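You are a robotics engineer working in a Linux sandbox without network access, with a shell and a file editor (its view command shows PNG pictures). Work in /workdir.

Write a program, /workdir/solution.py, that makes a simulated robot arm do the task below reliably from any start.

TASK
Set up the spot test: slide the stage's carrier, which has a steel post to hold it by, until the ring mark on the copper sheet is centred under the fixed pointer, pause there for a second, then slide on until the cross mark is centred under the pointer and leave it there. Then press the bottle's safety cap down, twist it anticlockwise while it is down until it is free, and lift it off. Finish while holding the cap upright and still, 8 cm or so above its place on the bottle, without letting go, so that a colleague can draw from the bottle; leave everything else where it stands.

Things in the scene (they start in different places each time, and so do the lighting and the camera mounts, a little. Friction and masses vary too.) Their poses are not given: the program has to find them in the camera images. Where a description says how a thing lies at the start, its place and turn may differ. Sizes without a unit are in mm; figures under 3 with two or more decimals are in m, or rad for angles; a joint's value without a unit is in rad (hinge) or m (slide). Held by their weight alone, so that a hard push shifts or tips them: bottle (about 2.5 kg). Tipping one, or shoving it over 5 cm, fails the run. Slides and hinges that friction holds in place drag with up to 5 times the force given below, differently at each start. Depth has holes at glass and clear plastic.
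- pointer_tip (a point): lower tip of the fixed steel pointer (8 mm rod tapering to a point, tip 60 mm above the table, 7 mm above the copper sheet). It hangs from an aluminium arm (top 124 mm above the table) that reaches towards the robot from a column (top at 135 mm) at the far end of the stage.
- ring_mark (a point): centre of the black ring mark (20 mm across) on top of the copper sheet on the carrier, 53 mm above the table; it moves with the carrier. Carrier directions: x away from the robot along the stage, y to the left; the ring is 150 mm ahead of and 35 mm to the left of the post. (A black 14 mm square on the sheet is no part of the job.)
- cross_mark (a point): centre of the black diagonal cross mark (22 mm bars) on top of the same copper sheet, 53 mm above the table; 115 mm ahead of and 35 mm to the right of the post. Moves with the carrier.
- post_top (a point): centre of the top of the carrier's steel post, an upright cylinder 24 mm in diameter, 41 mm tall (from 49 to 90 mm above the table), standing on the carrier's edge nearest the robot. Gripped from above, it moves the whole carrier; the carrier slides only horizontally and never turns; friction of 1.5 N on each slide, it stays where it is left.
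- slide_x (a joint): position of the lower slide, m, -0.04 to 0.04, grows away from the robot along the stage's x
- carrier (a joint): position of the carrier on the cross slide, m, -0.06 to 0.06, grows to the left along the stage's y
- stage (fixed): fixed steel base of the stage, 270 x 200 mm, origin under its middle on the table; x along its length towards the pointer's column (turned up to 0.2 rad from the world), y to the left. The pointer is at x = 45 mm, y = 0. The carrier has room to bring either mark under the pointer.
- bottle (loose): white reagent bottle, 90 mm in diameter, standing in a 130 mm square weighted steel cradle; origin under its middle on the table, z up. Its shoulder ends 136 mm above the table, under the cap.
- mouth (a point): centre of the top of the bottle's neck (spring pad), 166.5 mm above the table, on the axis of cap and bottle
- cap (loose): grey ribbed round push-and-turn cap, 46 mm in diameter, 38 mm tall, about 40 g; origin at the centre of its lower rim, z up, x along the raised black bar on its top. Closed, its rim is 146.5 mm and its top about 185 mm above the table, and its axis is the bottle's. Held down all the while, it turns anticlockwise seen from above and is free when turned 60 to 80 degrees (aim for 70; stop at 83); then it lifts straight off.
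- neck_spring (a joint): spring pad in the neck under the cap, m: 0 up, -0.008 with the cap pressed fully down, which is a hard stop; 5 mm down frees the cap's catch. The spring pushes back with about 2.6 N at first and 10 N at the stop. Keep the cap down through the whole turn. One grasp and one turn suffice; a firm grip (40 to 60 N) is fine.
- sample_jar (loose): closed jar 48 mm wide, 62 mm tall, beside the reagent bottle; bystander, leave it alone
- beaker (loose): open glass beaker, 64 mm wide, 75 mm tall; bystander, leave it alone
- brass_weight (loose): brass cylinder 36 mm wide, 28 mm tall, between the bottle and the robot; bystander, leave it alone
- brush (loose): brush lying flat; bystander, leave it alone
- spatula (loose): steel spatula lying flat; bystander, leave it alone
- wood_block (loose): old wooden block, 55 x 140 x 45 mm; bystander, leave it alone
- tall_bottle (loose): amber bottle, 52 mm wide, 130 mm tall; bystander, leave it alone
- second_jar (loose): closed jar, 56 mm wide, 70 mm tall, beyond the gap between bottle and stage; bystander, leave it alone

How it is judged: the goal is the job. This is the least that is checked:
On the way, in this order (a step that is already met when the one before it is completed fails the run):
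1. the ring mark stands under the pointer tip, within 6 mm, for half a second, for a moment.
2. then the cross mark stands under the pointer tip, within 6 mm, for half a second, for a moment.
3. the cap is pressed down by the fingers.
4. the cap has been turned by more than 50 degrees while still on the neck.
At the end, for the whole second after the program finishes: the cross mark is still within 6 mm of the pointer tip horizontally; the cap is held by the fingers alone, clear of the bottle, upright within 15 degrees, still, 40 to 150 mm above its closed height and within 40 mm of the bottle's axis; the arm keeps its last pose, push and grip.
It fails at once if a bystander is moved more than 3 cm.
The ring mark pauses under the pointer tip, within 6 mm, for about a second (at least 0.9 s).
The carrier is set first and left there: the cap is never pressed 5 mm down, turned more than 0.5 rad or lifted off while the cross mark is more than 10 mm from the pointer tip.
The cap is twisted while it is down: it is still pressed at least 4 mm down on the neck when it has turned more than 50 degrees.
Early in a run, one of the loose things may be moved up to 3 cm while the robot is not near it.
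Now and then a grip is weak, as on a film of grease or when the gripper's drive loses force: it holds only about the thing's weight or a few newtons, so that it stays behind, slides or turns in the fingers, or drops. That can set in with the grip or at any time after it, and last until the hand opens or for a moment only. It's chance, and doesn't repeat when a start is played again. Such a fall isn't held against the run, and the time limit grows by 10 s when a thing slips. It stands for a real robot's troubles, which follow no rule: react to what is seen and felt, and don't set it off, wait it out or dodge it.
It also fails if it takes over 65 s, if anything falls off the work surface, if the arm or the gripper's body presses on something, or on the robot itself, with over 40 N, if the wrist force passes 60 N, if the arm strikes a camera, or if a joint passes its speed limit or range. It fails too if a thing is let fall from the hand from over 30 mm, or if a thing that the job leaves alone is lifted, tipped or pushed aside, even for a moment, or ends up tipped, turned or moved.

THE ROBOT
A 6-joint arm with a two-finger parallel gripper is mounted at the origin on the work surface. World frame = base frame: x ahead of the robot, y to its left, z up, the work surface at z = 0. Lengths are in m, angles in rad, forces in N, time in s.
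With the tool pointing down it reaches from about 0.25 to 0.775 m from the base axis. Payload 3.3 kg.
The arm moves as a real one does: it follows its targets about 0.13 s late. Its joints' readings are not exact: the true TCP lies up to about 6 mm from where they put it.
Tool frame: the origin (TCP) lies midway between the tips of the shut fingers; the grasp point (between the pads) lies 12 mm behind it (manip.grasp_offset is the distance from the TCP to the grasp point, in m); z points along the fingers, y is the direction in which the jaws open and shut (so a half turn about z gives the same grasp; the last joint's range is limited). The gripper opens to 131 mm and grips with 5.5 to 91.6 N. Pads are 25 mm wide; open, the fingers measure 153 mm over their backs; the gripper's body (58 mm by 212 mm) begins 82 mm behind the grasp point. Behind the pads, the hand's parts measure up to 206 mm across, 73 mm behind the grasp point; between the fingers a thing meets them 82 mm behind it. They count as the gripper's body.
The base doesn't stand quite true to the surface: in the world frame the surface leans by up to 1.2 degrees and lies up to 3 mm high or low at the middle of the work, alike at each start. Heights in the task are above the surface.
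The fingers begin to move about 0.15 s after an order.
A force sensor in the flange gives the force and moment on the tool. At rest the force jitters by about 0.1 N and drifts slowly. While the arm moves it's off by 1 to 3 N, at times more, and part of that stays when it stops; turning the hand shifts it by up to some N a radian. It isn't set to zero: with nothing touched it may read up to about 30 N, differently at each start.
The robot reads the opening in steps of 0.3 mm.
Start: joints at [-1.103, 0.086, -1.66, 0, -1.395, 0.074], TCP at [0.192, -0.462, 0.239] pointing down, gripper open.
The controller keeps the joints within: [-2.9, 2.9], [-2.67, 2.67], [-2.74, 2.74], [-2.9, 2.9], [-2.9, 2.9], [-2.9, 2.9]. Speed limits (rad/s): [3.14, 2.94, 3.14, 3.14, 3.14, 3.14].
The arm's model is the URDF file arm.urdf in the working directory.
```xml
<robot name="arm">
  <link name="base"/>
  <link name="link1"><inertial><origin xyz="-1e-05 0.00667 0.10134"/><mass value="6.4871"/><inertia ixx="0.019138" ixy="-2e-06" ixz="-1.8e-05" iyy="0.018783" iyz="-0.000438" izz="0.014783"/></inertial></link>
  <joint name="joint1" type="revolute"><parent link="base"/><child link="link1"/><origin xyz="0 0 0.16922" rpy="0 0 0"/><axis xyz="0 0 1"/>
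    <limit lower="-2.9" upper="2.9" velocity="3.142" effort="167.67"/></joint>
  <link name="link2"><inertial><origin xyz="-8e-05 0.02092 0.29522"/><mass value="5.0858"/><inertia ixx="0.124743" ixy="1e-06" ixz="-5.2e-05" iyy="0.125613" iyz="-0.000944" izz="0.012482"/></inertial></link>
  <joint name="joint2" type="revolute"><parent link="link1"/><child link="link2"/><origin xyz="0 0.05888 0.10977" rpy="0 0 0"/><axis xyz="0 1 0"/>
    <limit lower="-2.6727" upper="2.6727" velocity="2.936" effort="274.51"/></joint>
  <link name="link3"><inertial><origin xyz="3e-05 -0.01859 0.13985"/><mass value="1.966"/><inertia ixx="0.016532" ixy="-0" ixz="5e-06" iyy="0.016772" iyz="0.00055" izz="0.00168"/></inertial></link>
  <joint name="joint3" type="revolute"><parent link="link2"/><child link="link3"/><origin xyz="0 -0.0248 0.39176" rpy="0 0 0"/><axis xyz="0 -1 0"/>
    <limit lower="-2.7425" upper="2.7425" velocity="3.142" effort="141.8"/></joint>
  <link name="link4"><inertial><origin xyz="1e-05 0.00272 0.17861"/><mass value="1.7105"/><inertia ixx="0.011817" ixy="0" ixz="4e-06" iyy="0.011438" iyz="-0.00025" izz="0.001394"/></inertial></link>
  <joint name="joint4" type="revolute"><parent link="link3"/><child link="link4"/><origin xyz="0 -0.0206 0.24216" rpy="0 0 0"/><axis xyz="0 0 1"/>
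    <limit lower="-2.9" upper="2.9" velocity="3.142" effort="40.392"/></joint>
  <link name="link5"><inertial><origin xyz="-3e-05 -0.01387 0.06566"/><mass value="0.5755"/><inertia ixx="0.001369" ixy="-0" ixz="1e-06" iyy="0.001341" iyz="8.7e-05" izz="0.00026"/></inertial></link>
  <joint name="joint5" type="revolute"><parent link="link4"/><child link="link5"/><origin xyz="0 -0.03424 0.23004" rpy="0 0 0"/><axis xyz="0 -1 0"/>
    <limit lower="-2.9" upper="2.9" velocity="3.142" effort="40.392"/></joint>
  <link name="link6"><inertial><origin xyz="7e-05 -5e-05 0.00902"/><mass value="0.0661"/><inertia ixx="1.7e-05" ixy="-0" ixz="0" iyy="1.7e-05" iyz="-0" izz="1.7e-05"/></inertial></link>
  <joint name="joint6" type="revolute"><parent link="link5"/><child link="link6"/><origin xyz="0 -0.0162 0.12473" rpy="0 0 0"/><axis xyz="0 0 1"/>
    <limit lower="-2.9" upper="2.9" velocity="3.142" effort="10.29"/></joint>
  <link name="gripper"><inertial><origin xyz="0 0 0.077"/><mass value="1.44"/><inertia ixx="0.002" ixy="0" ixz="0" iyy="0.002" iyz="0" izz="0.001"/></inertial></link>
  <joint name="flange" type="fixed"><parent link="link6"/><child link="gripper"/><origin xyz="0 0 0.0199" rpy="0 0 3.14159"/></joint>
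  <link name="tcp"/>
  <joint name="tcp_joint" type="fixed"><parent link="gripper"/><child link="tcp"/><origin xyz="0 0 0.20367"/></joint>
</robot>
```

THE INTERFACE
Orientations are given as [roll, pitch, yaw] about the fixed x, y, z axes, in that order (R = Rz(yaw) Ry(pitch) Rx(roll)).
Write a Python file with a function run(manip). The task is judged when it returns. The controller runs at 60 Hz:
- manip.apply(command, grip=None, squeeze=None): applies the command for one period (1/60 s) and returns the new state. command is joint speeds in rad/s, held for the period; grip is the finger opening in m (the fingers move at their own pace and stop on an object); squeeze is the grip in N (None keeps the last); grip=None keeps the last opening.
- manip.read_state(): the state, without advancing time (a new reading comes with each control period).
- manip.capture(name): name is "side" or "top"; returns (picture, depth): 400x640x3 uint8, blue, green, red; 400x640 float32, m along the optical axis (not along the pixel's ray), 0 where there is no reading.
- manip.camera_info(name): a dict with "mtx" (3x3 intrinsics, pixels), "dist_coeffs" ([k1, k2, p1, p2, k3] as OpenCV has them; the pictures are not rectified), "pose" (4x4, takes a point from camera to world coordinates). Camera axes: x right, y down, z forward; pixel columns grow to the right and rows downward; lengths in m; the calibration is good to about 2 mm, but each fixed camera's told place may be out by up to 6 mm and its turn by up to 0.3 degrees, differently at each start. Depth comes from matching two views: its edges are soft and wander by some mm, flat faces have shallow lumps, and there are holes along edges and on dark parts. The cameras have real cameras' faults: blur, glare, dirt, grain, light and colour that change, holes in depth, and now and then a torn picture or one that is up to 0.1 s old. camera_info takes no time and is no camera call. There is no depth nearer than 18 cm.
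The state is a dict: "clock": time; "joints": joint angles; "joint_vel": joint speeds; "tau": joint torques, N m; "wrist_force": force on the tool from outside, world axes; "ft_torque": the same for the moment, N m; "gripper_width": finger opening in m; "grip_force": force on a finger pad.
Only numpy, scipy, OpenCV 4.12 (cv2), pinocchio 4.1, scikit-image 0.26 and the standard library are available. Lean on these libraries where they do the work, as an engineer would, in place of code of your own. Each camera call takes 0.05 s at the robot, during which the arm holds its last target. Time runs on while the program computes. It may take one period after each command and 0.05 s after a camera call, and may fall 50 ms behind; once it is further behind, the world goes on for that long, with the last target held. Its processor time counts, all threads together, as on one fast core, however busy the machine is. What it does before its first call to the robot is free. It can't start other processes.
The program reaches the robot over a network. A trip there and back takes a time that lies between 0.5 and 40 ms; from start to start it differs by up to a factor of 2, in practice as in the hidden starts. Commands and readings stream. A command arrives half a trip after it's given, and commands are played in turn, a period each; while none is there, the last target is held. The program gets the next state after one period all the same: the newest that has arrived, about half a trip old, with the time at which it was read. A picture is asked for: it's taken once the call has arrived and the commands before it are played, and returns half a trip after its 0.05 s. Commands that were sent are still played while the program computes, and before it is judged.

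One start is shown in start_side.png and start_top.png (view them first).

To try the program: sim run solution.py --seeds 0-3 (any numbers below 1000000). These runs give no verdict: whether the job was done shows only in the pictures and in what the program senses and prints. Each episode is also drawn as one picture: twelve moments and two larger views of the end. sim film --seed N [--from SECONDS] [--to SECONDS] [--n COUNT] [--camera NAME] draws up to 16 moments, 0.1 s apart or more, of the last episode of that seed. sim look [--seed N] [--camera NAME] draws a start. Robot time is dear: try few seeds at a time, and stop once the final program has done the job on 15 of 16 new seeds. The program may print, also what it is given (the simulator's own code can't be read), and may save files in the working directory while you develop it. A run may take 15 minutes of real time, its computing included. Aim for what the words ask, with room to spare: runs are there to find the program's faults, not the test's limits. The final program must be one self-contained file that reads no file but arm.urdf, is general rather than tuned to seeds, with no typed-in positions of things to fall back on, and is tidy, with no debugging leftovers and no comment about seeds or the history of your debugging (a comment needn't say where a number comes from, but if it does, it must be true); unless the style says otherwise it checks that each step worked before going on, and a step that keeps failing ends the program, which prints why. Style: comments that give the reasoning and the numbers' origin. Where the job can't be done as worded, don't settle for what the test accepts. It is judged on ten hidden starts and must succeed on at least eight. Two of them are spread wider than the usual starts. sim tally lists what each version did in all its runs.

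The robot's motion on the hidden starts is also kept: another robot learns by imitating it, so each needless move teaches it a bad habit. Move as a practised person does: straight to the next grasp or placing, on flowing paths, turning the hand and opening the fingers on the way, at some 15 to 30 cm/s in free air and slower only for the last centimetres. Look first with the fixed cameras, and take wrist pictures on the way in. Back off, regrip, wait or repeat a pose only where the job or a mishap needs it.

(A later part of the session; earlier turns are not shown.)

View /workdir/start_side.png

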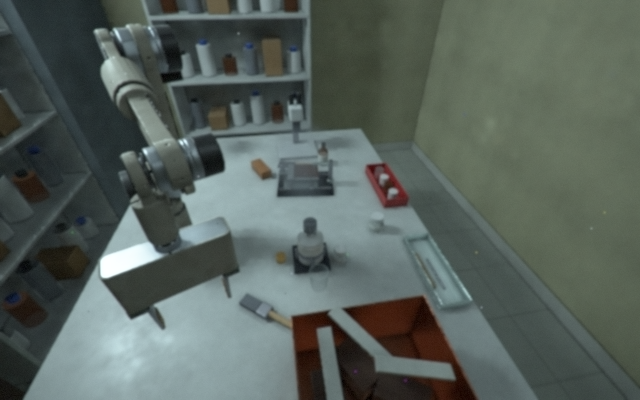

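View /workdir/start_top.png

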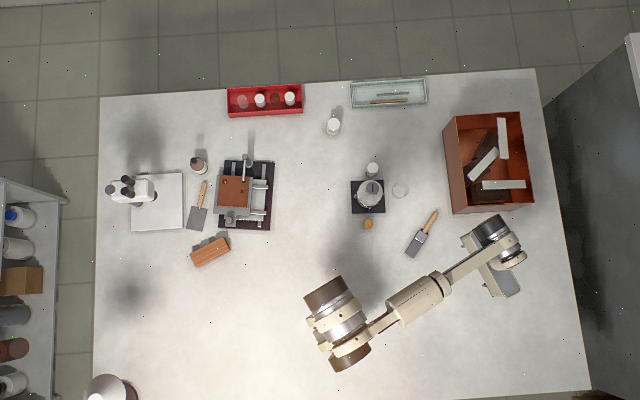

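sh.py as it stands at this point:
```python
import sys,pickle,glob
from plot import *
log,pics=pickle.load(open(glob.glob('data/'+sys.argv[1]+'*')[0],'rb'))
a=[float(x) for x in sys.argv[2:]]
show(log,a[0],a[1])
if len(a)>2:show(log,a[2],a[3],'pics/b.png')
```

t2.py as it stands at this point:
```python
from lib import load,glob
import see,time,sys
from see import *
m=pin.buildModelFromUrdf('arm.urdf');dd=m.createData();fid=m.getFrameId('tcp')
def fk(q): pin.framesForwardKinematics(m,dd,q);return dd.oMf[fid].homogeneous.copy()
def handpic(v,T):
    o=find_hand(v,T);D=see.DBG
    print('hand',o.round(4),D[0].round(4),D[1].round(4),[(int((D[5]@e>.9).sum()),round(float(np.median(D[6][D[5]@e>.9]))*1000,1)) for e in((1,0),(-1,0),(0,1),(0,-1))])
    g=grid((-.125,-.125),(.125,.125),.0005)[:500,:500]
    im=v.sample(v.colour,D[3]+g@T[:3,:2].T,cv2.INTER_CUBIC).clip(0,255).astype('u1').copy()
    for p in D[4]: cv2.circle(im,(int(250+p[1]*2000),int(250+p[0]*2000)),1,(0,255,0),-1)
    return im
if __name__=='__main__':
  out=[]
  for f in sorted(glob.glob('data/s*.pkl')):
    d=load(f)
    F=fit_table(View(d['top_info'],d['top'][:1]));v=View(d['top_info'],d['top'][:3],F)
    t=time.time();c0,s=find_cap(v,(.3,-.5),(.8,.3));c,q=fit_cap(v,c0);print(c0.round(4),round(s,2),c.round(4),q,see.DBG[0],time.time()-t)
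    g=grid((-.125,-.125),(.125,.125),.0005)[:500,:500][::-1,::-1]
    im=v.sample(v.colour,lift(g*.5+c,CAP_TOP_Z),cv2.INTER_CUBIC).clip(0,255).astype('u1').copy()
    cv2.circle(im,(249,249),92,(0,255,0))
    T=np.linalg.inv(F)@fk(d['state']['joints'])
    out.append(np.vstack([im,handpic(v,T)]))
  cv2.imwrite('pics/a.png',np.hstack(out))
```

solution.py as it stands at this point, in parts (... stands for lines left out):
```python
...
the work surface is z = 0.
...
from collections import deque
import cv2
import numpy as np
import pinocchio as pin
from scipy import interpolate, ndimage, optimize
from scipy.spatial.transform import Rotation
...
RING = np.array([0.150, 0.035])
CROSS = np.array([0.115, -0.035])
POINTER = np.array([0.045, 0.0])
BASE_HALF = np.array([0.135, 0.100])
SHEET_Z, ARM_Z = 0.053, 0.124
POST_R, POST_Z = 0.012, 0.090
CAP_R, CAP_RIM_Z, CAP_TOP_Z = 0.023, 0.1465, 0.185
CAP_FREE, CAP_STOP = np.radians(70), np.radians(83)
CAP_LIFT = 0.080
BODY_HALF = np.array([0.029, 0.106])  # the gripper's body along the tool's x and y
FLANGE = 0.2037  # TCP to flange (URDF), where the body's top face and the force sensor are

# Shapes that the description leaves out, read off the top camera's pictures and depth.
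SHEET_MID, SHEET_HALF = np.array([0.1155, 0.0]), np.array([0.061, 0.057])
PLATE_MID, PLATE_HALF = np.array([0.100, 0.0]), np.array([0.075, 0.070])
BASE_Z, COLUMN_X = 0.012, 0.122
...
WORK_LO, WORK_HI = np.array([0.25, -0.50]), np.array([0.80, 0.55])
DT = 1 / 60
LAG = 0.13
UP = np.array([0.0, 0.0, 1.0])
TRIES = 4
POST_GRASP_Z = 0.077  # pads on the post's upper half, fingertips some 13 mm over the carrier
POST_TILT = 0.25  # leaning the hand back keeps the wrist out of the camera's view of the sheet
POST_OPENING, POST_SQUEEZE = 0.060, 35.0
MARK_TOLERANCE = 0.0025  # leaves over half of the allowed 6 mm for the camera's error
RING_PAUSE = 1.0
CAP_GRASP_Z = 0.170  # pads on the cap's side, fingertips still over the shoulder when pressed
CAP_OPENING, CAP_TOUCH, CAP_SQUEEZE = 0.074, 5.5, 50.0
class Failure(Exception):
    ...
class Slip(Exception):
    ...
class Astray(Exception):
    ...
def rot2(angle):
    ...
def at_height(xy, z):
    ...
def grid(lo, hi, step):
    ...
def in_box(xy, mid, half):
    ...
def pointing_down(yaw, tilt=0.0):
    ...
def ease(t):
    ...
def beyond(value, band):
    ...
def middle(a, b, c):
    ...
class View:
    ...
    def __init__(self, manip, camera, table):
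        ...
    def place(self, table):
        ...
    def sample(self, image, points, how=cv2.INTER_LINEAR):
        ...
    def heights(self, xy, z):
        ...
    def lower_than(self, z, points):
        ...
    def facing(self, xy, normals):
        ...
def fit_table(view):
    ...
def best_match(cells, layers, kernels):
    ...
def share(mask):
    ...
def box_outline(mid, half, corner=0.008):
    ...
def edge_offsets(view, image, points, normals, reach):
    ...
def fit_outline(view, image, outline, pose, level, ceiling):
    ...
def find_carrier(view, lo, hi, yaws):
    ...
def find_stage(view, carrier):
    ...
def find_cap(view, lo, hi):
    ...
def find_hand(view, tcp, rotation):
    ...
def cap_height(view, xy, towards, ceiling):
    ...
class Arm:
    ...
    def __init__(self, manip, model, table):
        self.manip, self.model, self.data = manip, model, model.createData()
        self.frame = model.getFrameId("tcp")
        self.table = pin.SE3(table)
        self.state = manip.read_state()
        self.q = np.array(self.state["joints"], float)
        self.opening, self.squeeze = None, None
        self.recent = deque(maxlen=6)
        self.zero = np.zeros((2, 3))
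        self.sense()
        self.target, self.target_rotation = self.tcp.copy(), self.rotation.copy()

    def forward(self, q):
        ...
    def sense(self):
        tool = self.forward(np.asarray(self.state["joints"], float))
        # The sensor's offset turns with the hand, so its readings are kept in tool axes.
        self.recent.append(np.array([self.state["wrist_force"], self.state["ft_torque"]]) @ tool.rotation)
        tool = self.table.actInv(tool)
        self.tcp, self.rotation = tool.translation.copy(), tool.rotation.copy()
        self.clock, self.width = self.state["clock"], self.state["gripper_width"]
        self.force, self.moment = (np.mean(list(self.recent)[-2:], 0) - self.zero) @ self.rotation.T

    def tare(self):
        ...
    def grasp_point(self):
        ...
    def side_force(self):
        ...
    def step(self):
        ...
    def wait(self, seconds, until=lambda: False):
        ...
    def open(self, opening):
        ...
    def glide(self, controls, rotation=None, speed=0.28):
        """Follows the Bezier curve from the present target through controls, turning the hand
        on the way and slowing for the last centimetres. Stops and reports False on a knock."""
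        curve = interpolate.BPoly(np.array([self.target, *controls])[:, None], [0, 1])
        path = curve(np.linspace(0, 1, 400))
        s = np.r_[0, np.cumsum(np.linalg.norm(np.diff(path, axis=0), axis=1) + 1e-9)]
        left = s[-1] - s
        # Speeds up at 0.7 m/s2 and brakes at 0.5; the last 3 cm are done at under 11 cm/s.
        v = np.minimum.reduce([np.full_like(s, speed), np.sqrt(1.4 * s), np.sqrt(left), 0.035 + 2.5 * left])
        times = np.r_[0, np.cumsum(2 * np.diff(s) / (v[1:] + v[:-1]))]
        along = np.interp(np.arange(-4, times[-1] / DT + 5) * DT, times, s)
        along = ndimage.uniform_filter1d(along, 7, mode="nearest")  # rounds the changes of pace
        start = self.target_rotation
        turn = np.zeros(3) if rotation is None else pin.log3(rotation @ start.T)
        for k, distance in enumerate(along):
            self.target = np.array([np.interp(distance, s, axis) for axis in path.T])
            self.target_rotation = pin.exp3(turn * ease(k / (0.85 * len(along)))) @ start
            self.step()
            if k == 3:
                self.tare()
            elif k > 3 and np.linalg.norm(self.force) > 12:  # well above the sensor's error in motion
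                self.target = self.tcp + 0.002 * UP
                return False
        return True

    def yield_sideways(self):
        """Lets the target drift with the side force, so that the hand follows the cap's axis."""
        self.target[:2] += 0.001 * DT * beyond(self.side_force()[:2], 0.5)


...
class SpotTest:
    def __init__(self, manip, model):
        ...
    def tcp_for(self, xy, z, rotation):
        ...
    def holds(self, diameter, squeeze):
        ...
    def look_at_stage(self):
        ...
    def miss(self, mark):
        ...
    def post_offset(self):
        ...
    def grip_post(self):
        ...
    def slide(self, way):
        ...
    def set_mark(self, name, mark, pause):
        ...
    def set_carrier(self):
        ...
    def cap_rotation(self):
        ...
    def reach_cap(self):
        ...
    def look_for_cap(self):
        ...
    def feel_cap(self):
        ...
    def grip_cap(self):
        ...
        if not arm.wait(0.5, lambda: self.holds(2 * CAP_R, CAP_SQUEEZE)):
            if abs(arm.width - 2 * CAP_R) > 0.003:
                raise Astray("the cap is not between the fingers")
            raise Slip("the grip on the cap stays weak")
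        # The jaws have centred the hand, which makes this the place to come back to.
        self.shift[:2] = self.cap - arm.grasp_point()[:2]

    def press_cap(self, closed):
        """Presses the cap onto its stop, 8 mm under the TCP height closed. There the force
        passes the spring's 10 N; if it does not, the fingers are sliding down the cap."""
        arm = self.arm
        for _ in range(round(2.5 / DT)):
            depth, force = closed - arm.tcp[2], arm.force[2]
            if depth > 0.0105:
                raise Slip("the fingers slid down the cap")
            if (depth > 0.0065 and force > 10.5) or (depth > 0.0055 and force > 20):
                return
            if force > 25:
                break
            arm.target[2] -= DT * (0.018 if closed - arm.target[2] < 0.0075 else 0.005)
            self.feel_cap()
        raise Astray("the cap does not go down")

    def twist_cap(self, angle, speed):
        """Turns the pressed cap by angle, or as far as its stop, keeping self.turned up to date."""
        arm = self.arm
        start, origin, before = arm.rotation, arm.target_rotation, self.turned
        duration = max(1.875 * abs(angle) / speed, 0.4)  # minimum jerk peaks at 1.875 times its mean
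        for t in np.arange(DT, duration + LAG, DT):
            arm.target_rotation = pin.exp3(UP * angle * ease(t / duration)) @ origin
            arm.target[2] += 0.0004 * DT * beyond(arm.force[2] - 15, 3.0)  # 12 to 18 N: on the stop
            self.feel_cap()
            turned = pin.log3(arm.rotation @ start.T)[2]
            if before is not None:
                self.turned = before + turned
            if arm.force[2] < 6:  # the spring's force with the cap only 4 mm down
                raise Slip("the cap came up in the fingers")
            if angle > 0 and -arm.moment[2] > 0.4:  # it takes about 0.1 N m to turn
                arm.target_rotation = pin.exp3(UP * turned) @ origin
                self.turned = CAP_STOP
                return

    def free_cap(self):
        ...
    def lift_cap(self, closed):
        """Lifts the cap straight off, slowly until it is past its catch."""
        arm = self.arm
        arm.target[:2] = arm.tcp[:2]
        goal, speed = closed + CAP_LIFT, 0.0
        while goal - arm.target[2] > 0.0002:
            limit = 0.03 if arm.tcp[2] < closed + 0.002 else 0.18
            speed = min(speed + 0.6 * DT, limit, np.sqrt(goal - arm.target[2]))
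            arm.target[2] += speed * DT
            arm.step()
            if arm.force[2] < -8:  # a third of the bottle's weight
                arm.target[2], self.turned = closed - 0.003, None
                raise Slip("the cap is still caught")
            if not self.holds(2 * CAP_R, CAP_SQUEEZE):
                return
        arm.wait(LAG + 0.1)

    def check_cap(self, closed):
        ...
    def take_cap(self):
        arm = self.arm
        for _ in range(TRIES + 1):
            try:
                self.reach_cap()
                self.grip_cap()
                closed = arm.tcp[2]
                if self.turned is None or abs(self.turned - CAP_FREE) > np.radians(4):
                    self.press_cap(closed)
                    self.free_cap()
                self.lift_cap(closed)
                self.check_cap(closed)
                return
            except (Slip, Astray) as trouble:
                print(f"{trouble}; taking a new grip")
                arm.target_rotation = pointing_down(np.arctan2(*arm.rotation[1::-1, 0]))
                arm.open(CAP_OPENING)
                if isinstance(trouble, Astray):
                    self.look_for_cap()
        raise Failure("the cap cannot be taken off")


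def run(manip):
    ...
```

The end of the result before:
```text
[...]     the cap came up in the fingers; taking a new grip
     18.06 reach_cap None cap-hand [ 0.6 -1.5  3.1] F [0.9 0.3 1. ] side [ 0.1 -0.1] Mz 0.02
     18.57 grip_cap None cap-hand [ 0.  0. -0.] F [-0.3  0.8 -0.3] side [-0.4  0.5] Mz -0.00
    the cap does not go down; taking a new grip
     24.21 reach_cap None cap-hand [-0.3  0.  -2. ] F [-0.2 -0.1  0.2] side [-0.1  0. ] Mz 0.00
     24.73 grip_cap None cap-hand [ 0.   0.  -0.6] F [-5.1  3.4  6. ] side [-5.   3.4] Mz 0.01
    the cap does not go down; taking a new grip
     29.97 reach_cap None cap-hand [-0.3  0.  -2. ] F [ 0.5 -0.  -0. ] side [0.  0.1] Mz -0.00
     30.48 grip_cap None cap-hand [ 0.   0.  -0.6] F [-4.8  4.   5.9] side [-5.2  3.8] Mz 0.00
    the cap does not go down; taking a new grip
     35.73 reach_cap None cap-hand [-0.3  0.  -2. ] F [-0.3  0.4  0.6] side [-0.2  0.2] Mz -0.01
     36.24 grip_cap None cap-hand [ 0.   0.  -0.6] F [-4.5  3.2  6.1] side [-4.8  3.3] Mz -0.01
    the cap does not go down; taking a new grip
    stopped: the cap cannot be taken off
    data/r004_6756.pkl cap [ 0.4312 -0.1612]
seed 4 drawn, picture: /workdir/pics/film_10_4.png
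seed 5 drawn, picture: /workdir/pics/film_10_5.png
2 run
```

```bash
cd /workdir; python3 sh.py r004 0 10 15 22; sim film --seed 5 --from 3.4 --to 6.4 --n 8 --camera top
```

View /workdir/pics/a.png

View /workdir/pics/b.png

```text
picture: /workdir/pics/part_0_5.png
```

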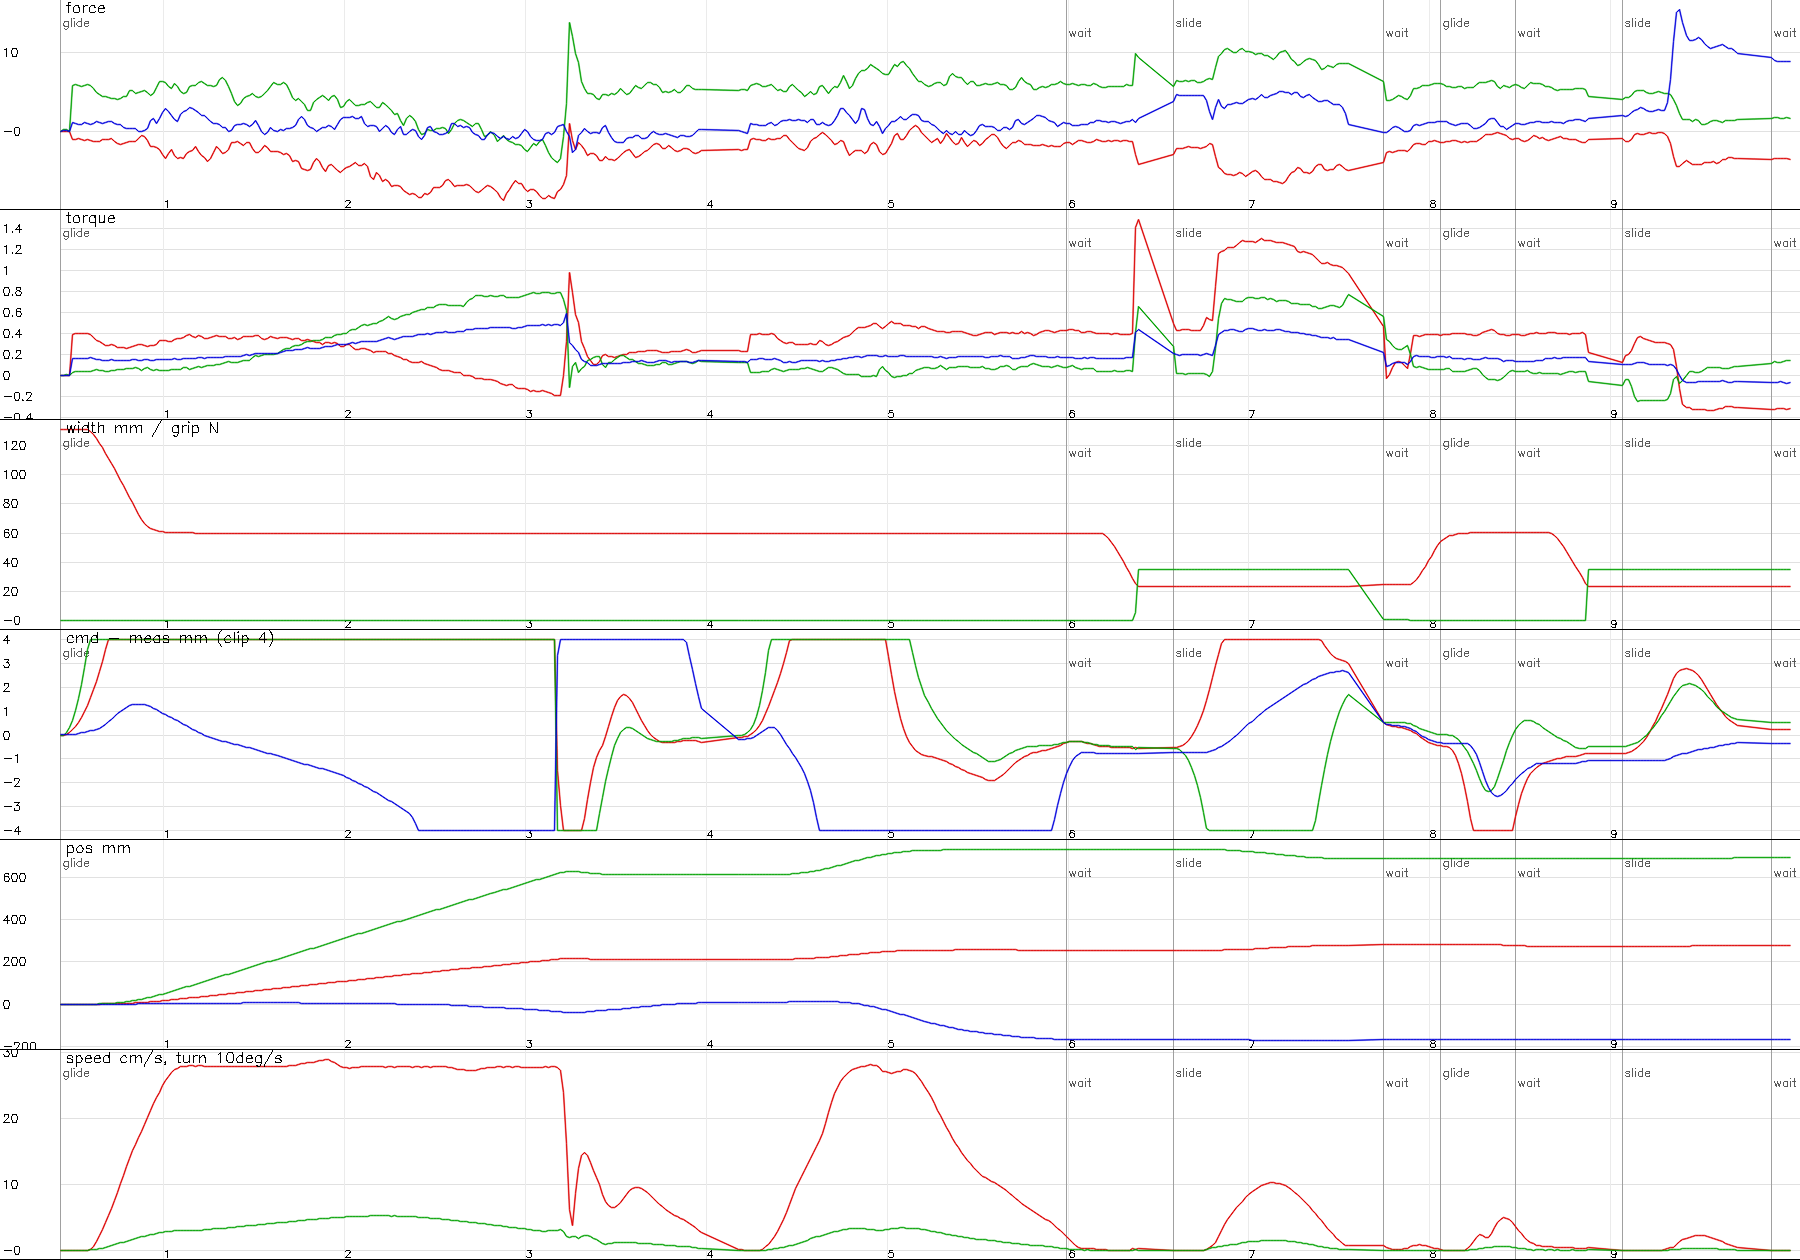

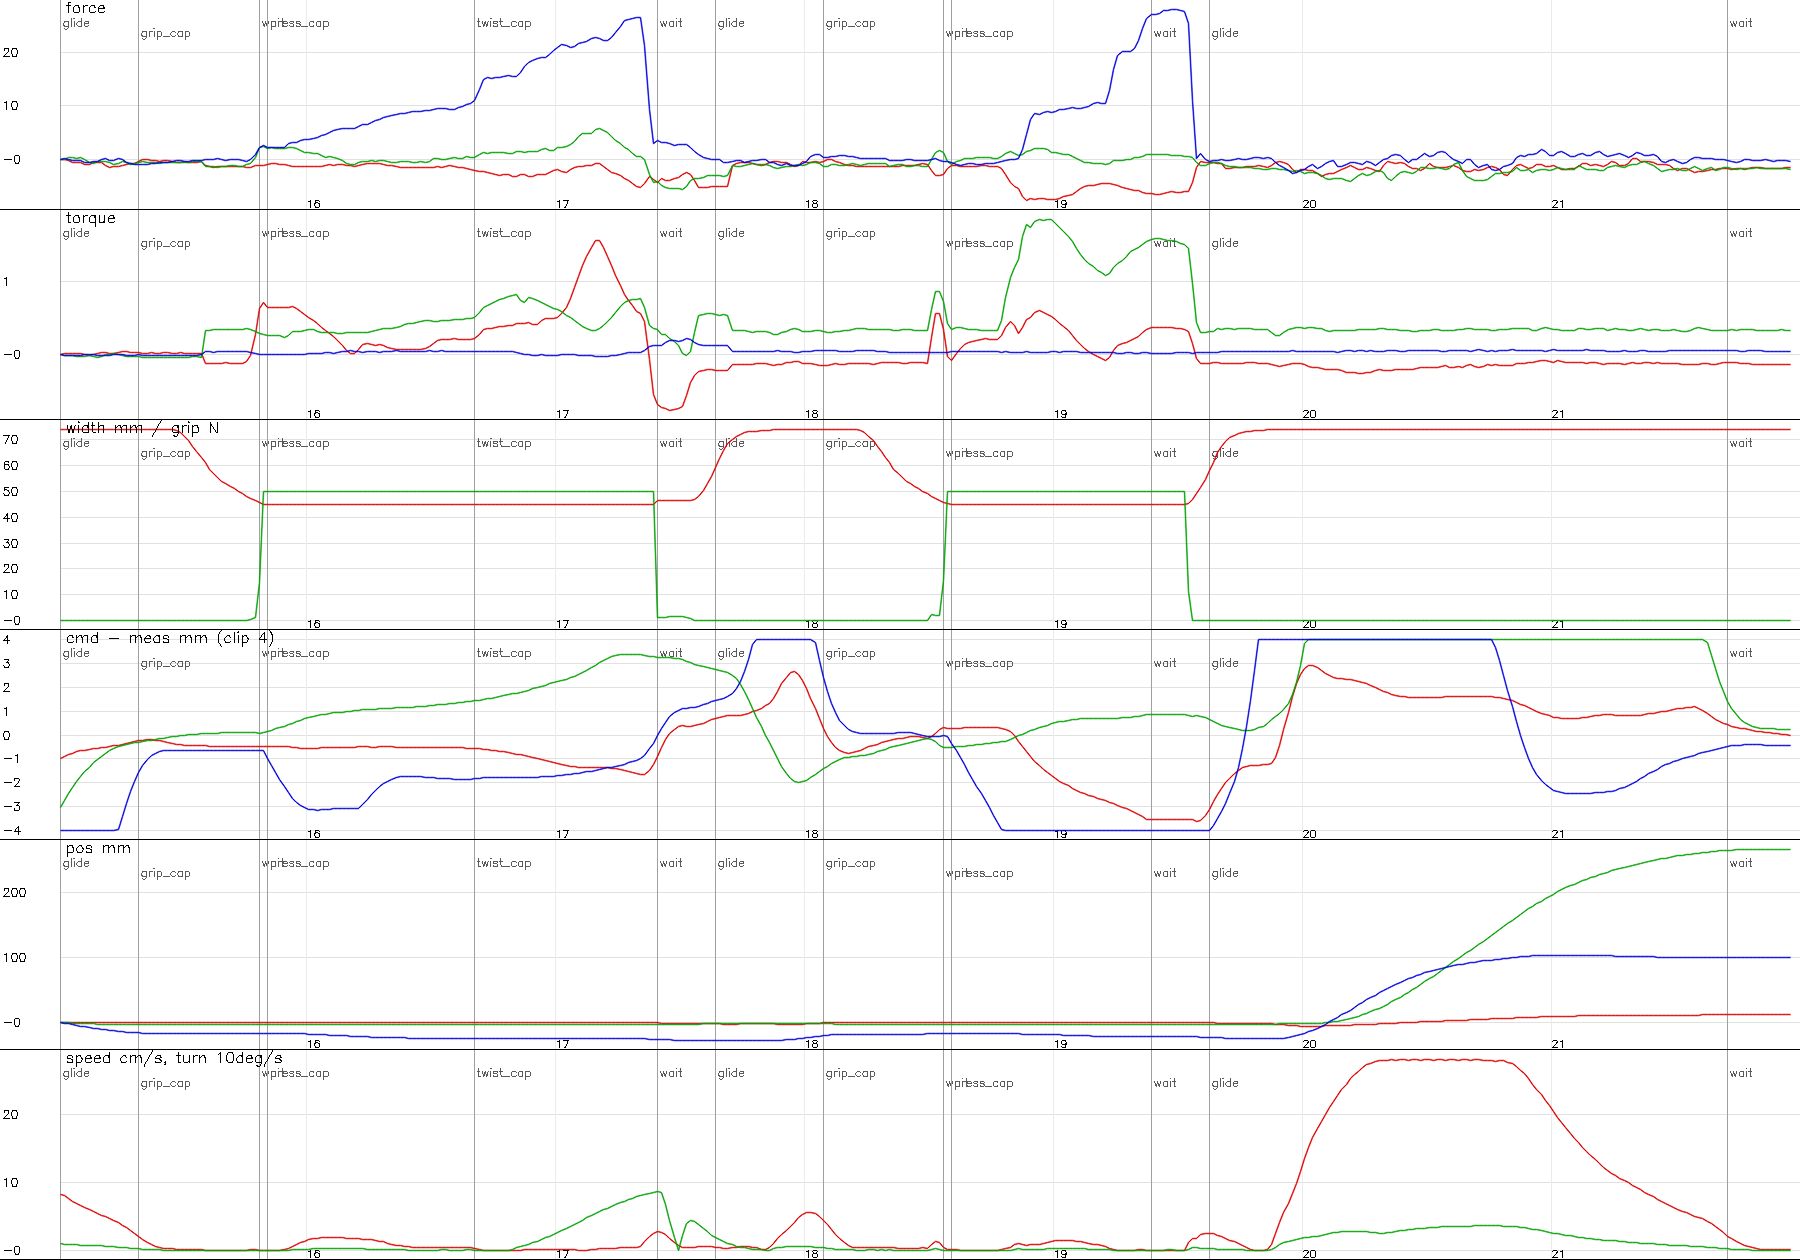

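```bash
cd /workdir; cat > t5.py <<'E'
from t2 import *
np.set_printoptions(suppress=True,precision=2,linewidth=200)
def pr(s):
    R=fk(s['joints'])[:3,:3];print('%.1f'%s['clock'],'yaw %.2f'%np.arctan2(R[1,0],R[0,0]),'q',s['joints'][[0,3,5]],'Fw',s['wrist_force'],'Ft',s['wrist_force']@R,'Mw',s['ft_torque'],'Mt',s['ft_torque']@R,'w %.3f'%s['gripper_width'])
log,_=load('data/first.pkl')
for i in (0,60,90,120,150,250,720,800,900,-1):pr(log[i])
for f in sorted(glob.glob('data/r00*')):
    log,p=load(f);print(f)
    for x in p[::3]:
        if x[2]['gripper_width']>.03:pr(x[2])
E
python3 t5.py
```

```text
0.6 yaw -1.18 q [-1.1   0.    0.07] Fw [ 0.64 -5.08 -2.01] Ft [4.94 1.36 2.  ] Mw [0.01 0.   0.01] Mt [ 0.   -0.01 -0.01] w 0.131
1.6 yaw -1.06 q [-0.87  0.01  0.19] Fw [-0.41 -3.08 -3.65] Ft [2.43 1.9  3.67] Mw [-0.02  0.05 -0.  ] Mt [-0.05 -0.01  0.  ] w 0.070
2.1 yaw -0.83 q [-0.33  0.01  0.5 ] Fw [ 1.43 -3.32 -1.94] Ft [3.3  1.27 2.07] Mw [0.05 0.09 0.  ] Mt [-0.03 -0.09 -0.  ] w 0.070
2.6 yaw -0.50 q [ 0.17 -0.03  0.67] Fw [ 1.11 -1.34 -1.05] Ft [1.48 0.7  1.19] Mw [ 0.07  0.17 -0.01] Mt [-0.02 -0.18  0.01] w 0.070
3.1 yaw -0.15 q [ 0.34 -0.05  0.52] Fw [ 1.49 -1.46 -1.6 ] Ft [1.38 1.3  1.82] Mw [ 0.    0.25 -0.01] Mt [-0.04 -0.25  0.02] w 0.070
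4.8 yaw 0.35 q [ 0.35 -0.02  0.01] Fw [ 0.7   0.44 -1.34] Ft [ 0.45 -0.19  1.5 ] Mw [-0.11  0.34 -0.01] Mt [ 0.01 -0.36  0.01] w 0.070
13.9 yaw 0.03 q [ 0.35 -0.05  0.34] Fw [ 0.41  0.6  -1.4 ] Ft [ 0.15 -0.56  1.47] Mw [0.01 0.28 0.  ] Mt [ 0.02 -0.28  0.01] w 0.080
15.3 yaw -0.74 q [-0.18 -0.01  0.56] Fw [ 1.54 -2.83 -2.06] Ft [2.96 1.09 2.17] Mw [ 0.01  0.04 -0.01] Mt [-0.02 -0.03  0.01] w 0.080
17.3 yaw -0.87 q [-0.19 -0.01  0.68] Fw [-0.34 -3.42  1.82] Ft [ 2.41  2.47 -1.78] Mw [-0.03  0.27 -0.04] Mt [-0.22 -0.15  0.04] w 0.046
25.6 yaw 0.35 q [-0.19 -0.01 -0.54] Fw [ 1.74  0.57 -2.53] Ft [1.84 0.04 2.53] Mw [0.01 0.04 0.01] Mt [ 0.03 -0.04 -0.01] w 0.045
data/r000_6651.pkl
0.1 yaw -1.18 q [-1.1   0.    0.07] Fw [2.32 0.01 0.35] Ft [ 0.88 -2.14 -0.35] Mw [ 0.   -0.04  0.02] Mt [ 0.04  0.01 -0.02] w 0.131
18.2 yaw 1.12 q [-0.34 -0.02 -1.45] Fw [ 0.92 -1.32 -0.38] Ft [-0.78  1.4   0.41] Mw [ 0.    0.   -0.01] Mt [ 0.   -0.    0.01] w 0.045
data/r001_6664.pkl
0.1 yaw -1.18 q [-1.1   0.    0.07] Fw [-0.25 -2.1  -7.12] Ft [1.85 1.04 7.12] Mw [ 0.04 -0.11  0.03] Mt [ 0.12  0.   -0.03] w 0.131
17.6 yaw 1.54 q [-0.38 -0.01 -1.92] Fw [-2.21 -0.44 -8.12] Ft [-0.38 -2.26  8.1 ] Mw [ 0.03  0.11 -0.01] Mt [0.11 0.03 0.  ] w 0.045
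data/r002_6699.pkl
0.1 yaw -1.18 q [-1.1   0.    0.07] Fw [ 2.81  4.99 -8.16] Ft [-3.52 -4.51  8.17] Mw [ 0.17 -0.01  0.05] Mt [ 0.07 -0.15 -0.05] w 0.131
18.5 yaw 1.47 q [-0.15 -0.01 -1.62] Fw [-1.98 -5.06 -9.  ] Ft [-5.11 -1.53  9.06] Mw [-0.19 -0.    0.05] Mt [-0.02 -0.18 -0.05] w 0.045
data/r003_6077.pkl
0.1 yaw -1.18 q [-1.1   0.    0.07] Fw [-6.16 -0.6  -1.63] Ft [-1.81  5.92  1.63] Mw [-0.03  0.17  0.05] Mt [-0.17 -0.04 -0.05] w 0.131
17.7 yaw 0.81 q [ 0.38 -0.02 -0.43] Fw [-0.8  -0.43 -1.89] Ft [-0.85 -0.31  1.89] Mw [ 0.02  0.04 -0.01] Mt [ 0.04 -0.01  0.01] w 0.074
23.3 yaw 0.81 q [ 0.38 -0.02 -0.43] Fw [-1.3  -0.65 -1.25] Ft [-1.36 -0.51  1.25] Mw [ 0.    0.07 -0.02] Mt [ 0.05 -0.04  0.02] w 0.074
28.9 yaw 0.81 q [ 0.38 -0.02 -0.43] Fw [-1.59 -0.72 -1.53] Ft [-1.6  -0.68  1.53] Mw [ 0.01  0.06 -0.02] Mt [ 0.05 -0.03  0.02] w 0.074
data/r004_6756.pkl
0.1 yaw -1.18 q [-1.1   0.    0.07] Fw [ 1.   -5.93 -1.22] Ft [5.86 1.36 1.22] Mw [-0.4  -0.04 -0.16] Mt [-0.12  0.38  0.16] w 0.131
4.0 yaw 0.11 q [ 0.53 -0.12  0.46] Fw [-0.72 -8.55 -0.94] Ft [-1.84  8.41  0.57] Mw [-0.63  0.37  0.12] Mt [-0.54 -0.44 -0.27] w 0.060
22.0 yaw 0.73 q [ 0.34 -0.02 -0.38] Fw [ 0.14 -9.23 -1.24] Ft [-6.02  6.97  1.38] Mw [-0.59 -0.04  0.36] Mt [-0.47 -0.35 -0.36] w 0.074
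27.8 yaw 0.72 q [ 0.34 -0.02 -0.38] Fw [-0.09 -9.22 -1.25] Ft [-6.17  6.83  1.39] Mw [-0.59 -0.04  0.37] Mt [-0.47 -0.35 -0.37] w 0.074
33.5 yaw 0.72 q [ 0.34 -0.02 -0.38] Fw [ 0.24 -9.66 -1.41] Ft [-6.22  7.37  1.56] Mw [-0.59 -0.05  0.36] Mt [-0.48 -0.35 -0.36] w 0.074
39.3 yaw 0.72 q [ 0.34 -0.02 -0.38] Fw [ 0.17 -9.29 -1.11] Ft [-6.03  7.05  1.26] Mw [-0.6  -0.04  0.36] Mt [-0.47 -0.36 -0.37] w 0.074
```

```bash
cd /workdir; python3 - <<'E'
s=open('solution.py').read()
def rep(a,b):
    global s
    assert s.count(a)==1,a
    s=s.replace(a,b)
rep('''        self.zero = np.zeros((2, 3))
        self.sense()
''','''        self.zero, self.trend = np.zeros((2, 3)), None
        self.sense()
''')
rep('''        # The sensor's offset turns with the hand, so its readings are kept in tool axes.
''','''        # Much of the sensor's offset turns with the hand, so its readings are kept in tool axes.
''')
rep('''        self.force, self.moment = (np.mean(list(self.recent)[-2:], 0) - self.zero) @ self.rotation.T
''','''        load = np.mean(list(self.recent)[-2:], 0)
        self.force, self.moment = (load - self.zero) @ self.rotation.T
        # The rest of it drifts as the hand turns, so a contact on the move is told by how far
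        # the load has jumped from its mean over the last 0.4 s.
        self.trend = load if self.trend is None else self.trend + (load - self.trend) * DT / 0.4
        self.force_jump, self.moment_jump = (load - self.trend) @ self.rotation.T
''')
rep('''            if k == 3:
                self.tare()
            elif k > 3 and np.linalg.norm(self.force) > 12:  # well above the sensor's error in motion
''','''            if k < 6:  # the load of a grip that has just ended is no knock
                self.trend = None
            elif np.linalg.norm(self.force_jump) > 10:  # well above the sensor's error in motion
''')
rep("beyond(self.side_force()[:2], 0.5)","beyond(self.side_force()[:2], 1.0)")
rep('''    def press_cap(self, closed):
        """Presses the cap onto its stop, 8 mm under the TCP height closed. There the force
        passes the spring's 10 N; if it does not, the fingers are sliding down the cap."""
        arm = self.arm
''','''    def press_cap(self):
        """Presses the cap onto its stop, where the force passes the spring's 10 N. That is 8 mm
        down, or less for a part-turned cap, which its catch keeps from coming right up."""
        arm = self.arm
        closed = arm.tcp[2]
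''')
rep('''            if (depth > 0.0065 and force > 10.5) or (depth > 0.0055 and force > 20):
                return
            if force > 25:
                break
''','''            if force > (10.5 if depth > 0.0065 else 15):
                return
''')
rep("if arm.force[2] < 6:  # the spring's force with the cap only 4 mm down","if arm.force[2] < 7:  # the spring's force with the cap under 5 mm down")
rep("-arm.moment[2] > 0.4:  # it takes about 0.1 N m to turn","-arm.moment_jump[2] > 0.25:  # it takes about 0.1 N m to turn")
rep('''                    self.press_cap(closed)
                    self.free_cap()
''','''                    self.press_cap()
                    self.free_cap()
                    closed = arm.tcp[2] + CAP_TRAVEL
''')
rep("CAP_LIFT = 0.080","CAP_TRAVEL, CAP_LIFT = 0.008, 0.080")
rep("closed - 0.003, None","closed - CAP_TRAVEL, None")
open('solution.py','w').write(s)
E
mk(){ (cat solution.py harness.py faults.py; echo "PLAN=$2") > $1; }
mk f1.py "[('twist_cap',.5,.0465),('lift_cap',.95,.0465)]"; sim run f1.py --seeds 4,5
```

```text
seed 4: ran (22.19 s, 0.29 s of it while the program computed)
  peaks (forces smoothed over 0.04 s; joint_speed as a share of its limit): {'wrist_N': 29.17, 'joint_speed': 0.48}
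  printed:
    t0 0.41 stage [0.582 0.192 0.533] car [0.48  0.173 0.533] cap [ 0.4067 -0.1391] shift [-5.3  0.9 -0.3]
     4.51 grip_post None off [-1.2 -4.2]
     5.78 slide True
    ring mark 2.3 mm from the pointer
     7.94 slide True
    cross mark 2.2 mm from the pointer
     10.98 reach_cap None cap-hand [-0.3 -0.3 -1.9] F [ 1.   0.4 -0.9] side [1.7 0.7] Mz 0.01
     11.50 grip_cap None cap-hand [ 0.   0.  -0.6] F [0.1 0.3 0. ] side [ 0.  -0.1] Mz -0.00
     12.37 press_cap None cap-hand [-0.1  0.1  7.5] F [-1.6  1.8 12.6] side [-2.1  1.8] Mz -0.01
      FAULT on twist_cap 12.88
    the cap came up in the fingers; taking a new grip
     13.75 reach_cap None cap-hand [1.4 0.1 4. ] F [-0.   1.1 -0.4] side [0.1 0.3] Mz -0.00
     14.27 grip_cap None cap-hand [ 0.   0.  -0.2] F [-0.1  0.4 -1.3] side [ 0.2 -0.1] Mz 0.00
     14.98 press_cap None cap-hand [-1.   0.2  3.5] F [-3.4  0.2 17.1] side [-4.4  1. ] Mz -0.00
     16.05 twist_cap None cap-hand [-0.6  0.   3.5] F [-0.2  3.3 18.1] side [0.1 1.4] Mz -0.00
      FAULT on lift_cap 17.02
     17.18 lift_cap None
    the cap is sliding in the fingers; taking a new grip
     18.93 reach_cap None cap-hand [-0.8 -0.5 -1.9] F [-0.3  2.6  0.2] side [0.  0.5] Mz 0.02
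     19.45 grip_cap None cap-hand [ 0.   0.  -0.2] F [0.  0.2 0.1] side [-0.   0.1] Mz -0.01
     20.65 lift_cap None
    cap held 79 mm above its place
    data/r005_5837.pkl cap [ 0.4069 -0.1391]
seed 5: ran (24.47 s, 0.25 s of it while the program computed)
  peaks (forces smoothed over 0.04 s; joint_speed as a share of its limit): {'wrist_N': 28.37, 'joint_speed': 0.48}
  printed:
    t0 0.42 stage [0.564 0.279 0.17 ] car [0.443 0.268 0.167] cap [ 0.43   -0.1608] shift [-2.5  0.8  5.2]
     4.78 grip_post None off [-0.4 -1.6]
     5.94 slide True
    ring mark 1.7 mm from the pointer
     8.10 slide True
    cross mark 1.7 mm from the pointer
     11.54 reach_cap None cap-hand [-0.3 -0.3 -2. ] F [ 0.  -0.3 -0.9] side [1.8 0.5] Mz -0.01
     12.06 grip_cap None cap-hand [ 0.   0.  -0.7] F [0.2 3.5 2.3] side [0.3 3.8] Mz -0.04
     12.91 press_cap None cap-hand [-0.1  0.   7.4] F [-1.   1.7 11.7] side [-1.6  1.9] Mz 0.00
      FAULT on twist_cap 13.43
    the cap came up in the fingers; taking a new grip
     14.29 reach_cap None cap-hand [ 0.6 -1.7  2.9] F [-2.2 -1.5 -0.5] side [-0.6 -0.5] Mz 0.09
     14.81 grip_cap None cap-hand [ 0.   0.  -0.1] F [-1.3  0.6 -0.3] side [-0.7  0.4] Mz 0.01
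     15.51 press_cap None cap-hand [-0.9  0.3  3.6] F [-3.5  0.8 16.3] side [-4.4  1.1] Mz -0.01
     16.57 twist_cap None cap-hand [ 0.3 -0.1  3.6] F [-3.7 -1.7 16.5] side [-1.1  1.1] Mz -0.01
      FAULT on lift_cap 17.54
     17.71 lift_cap None
    the cap is sliding in the fingers; taking a new grip
     19.44 reach_cap None cap-hand [-0.5 -0.2 -1.9] F [-4.8 -3.9  0.7] side [-1.6 -1.2] Mz 0.04
    the cap is not between the fingers; taking a new grip
    stopped: the cap is no longer on the bottle
    data/r006_5878.pkl cap [ 0.4301 -0.1608]
seed 4 drawn, picture: /workdir/pics/film_12_4.png
seed 5 drawn, picture: /workdir/pics/film_12_5.png
2 run
```

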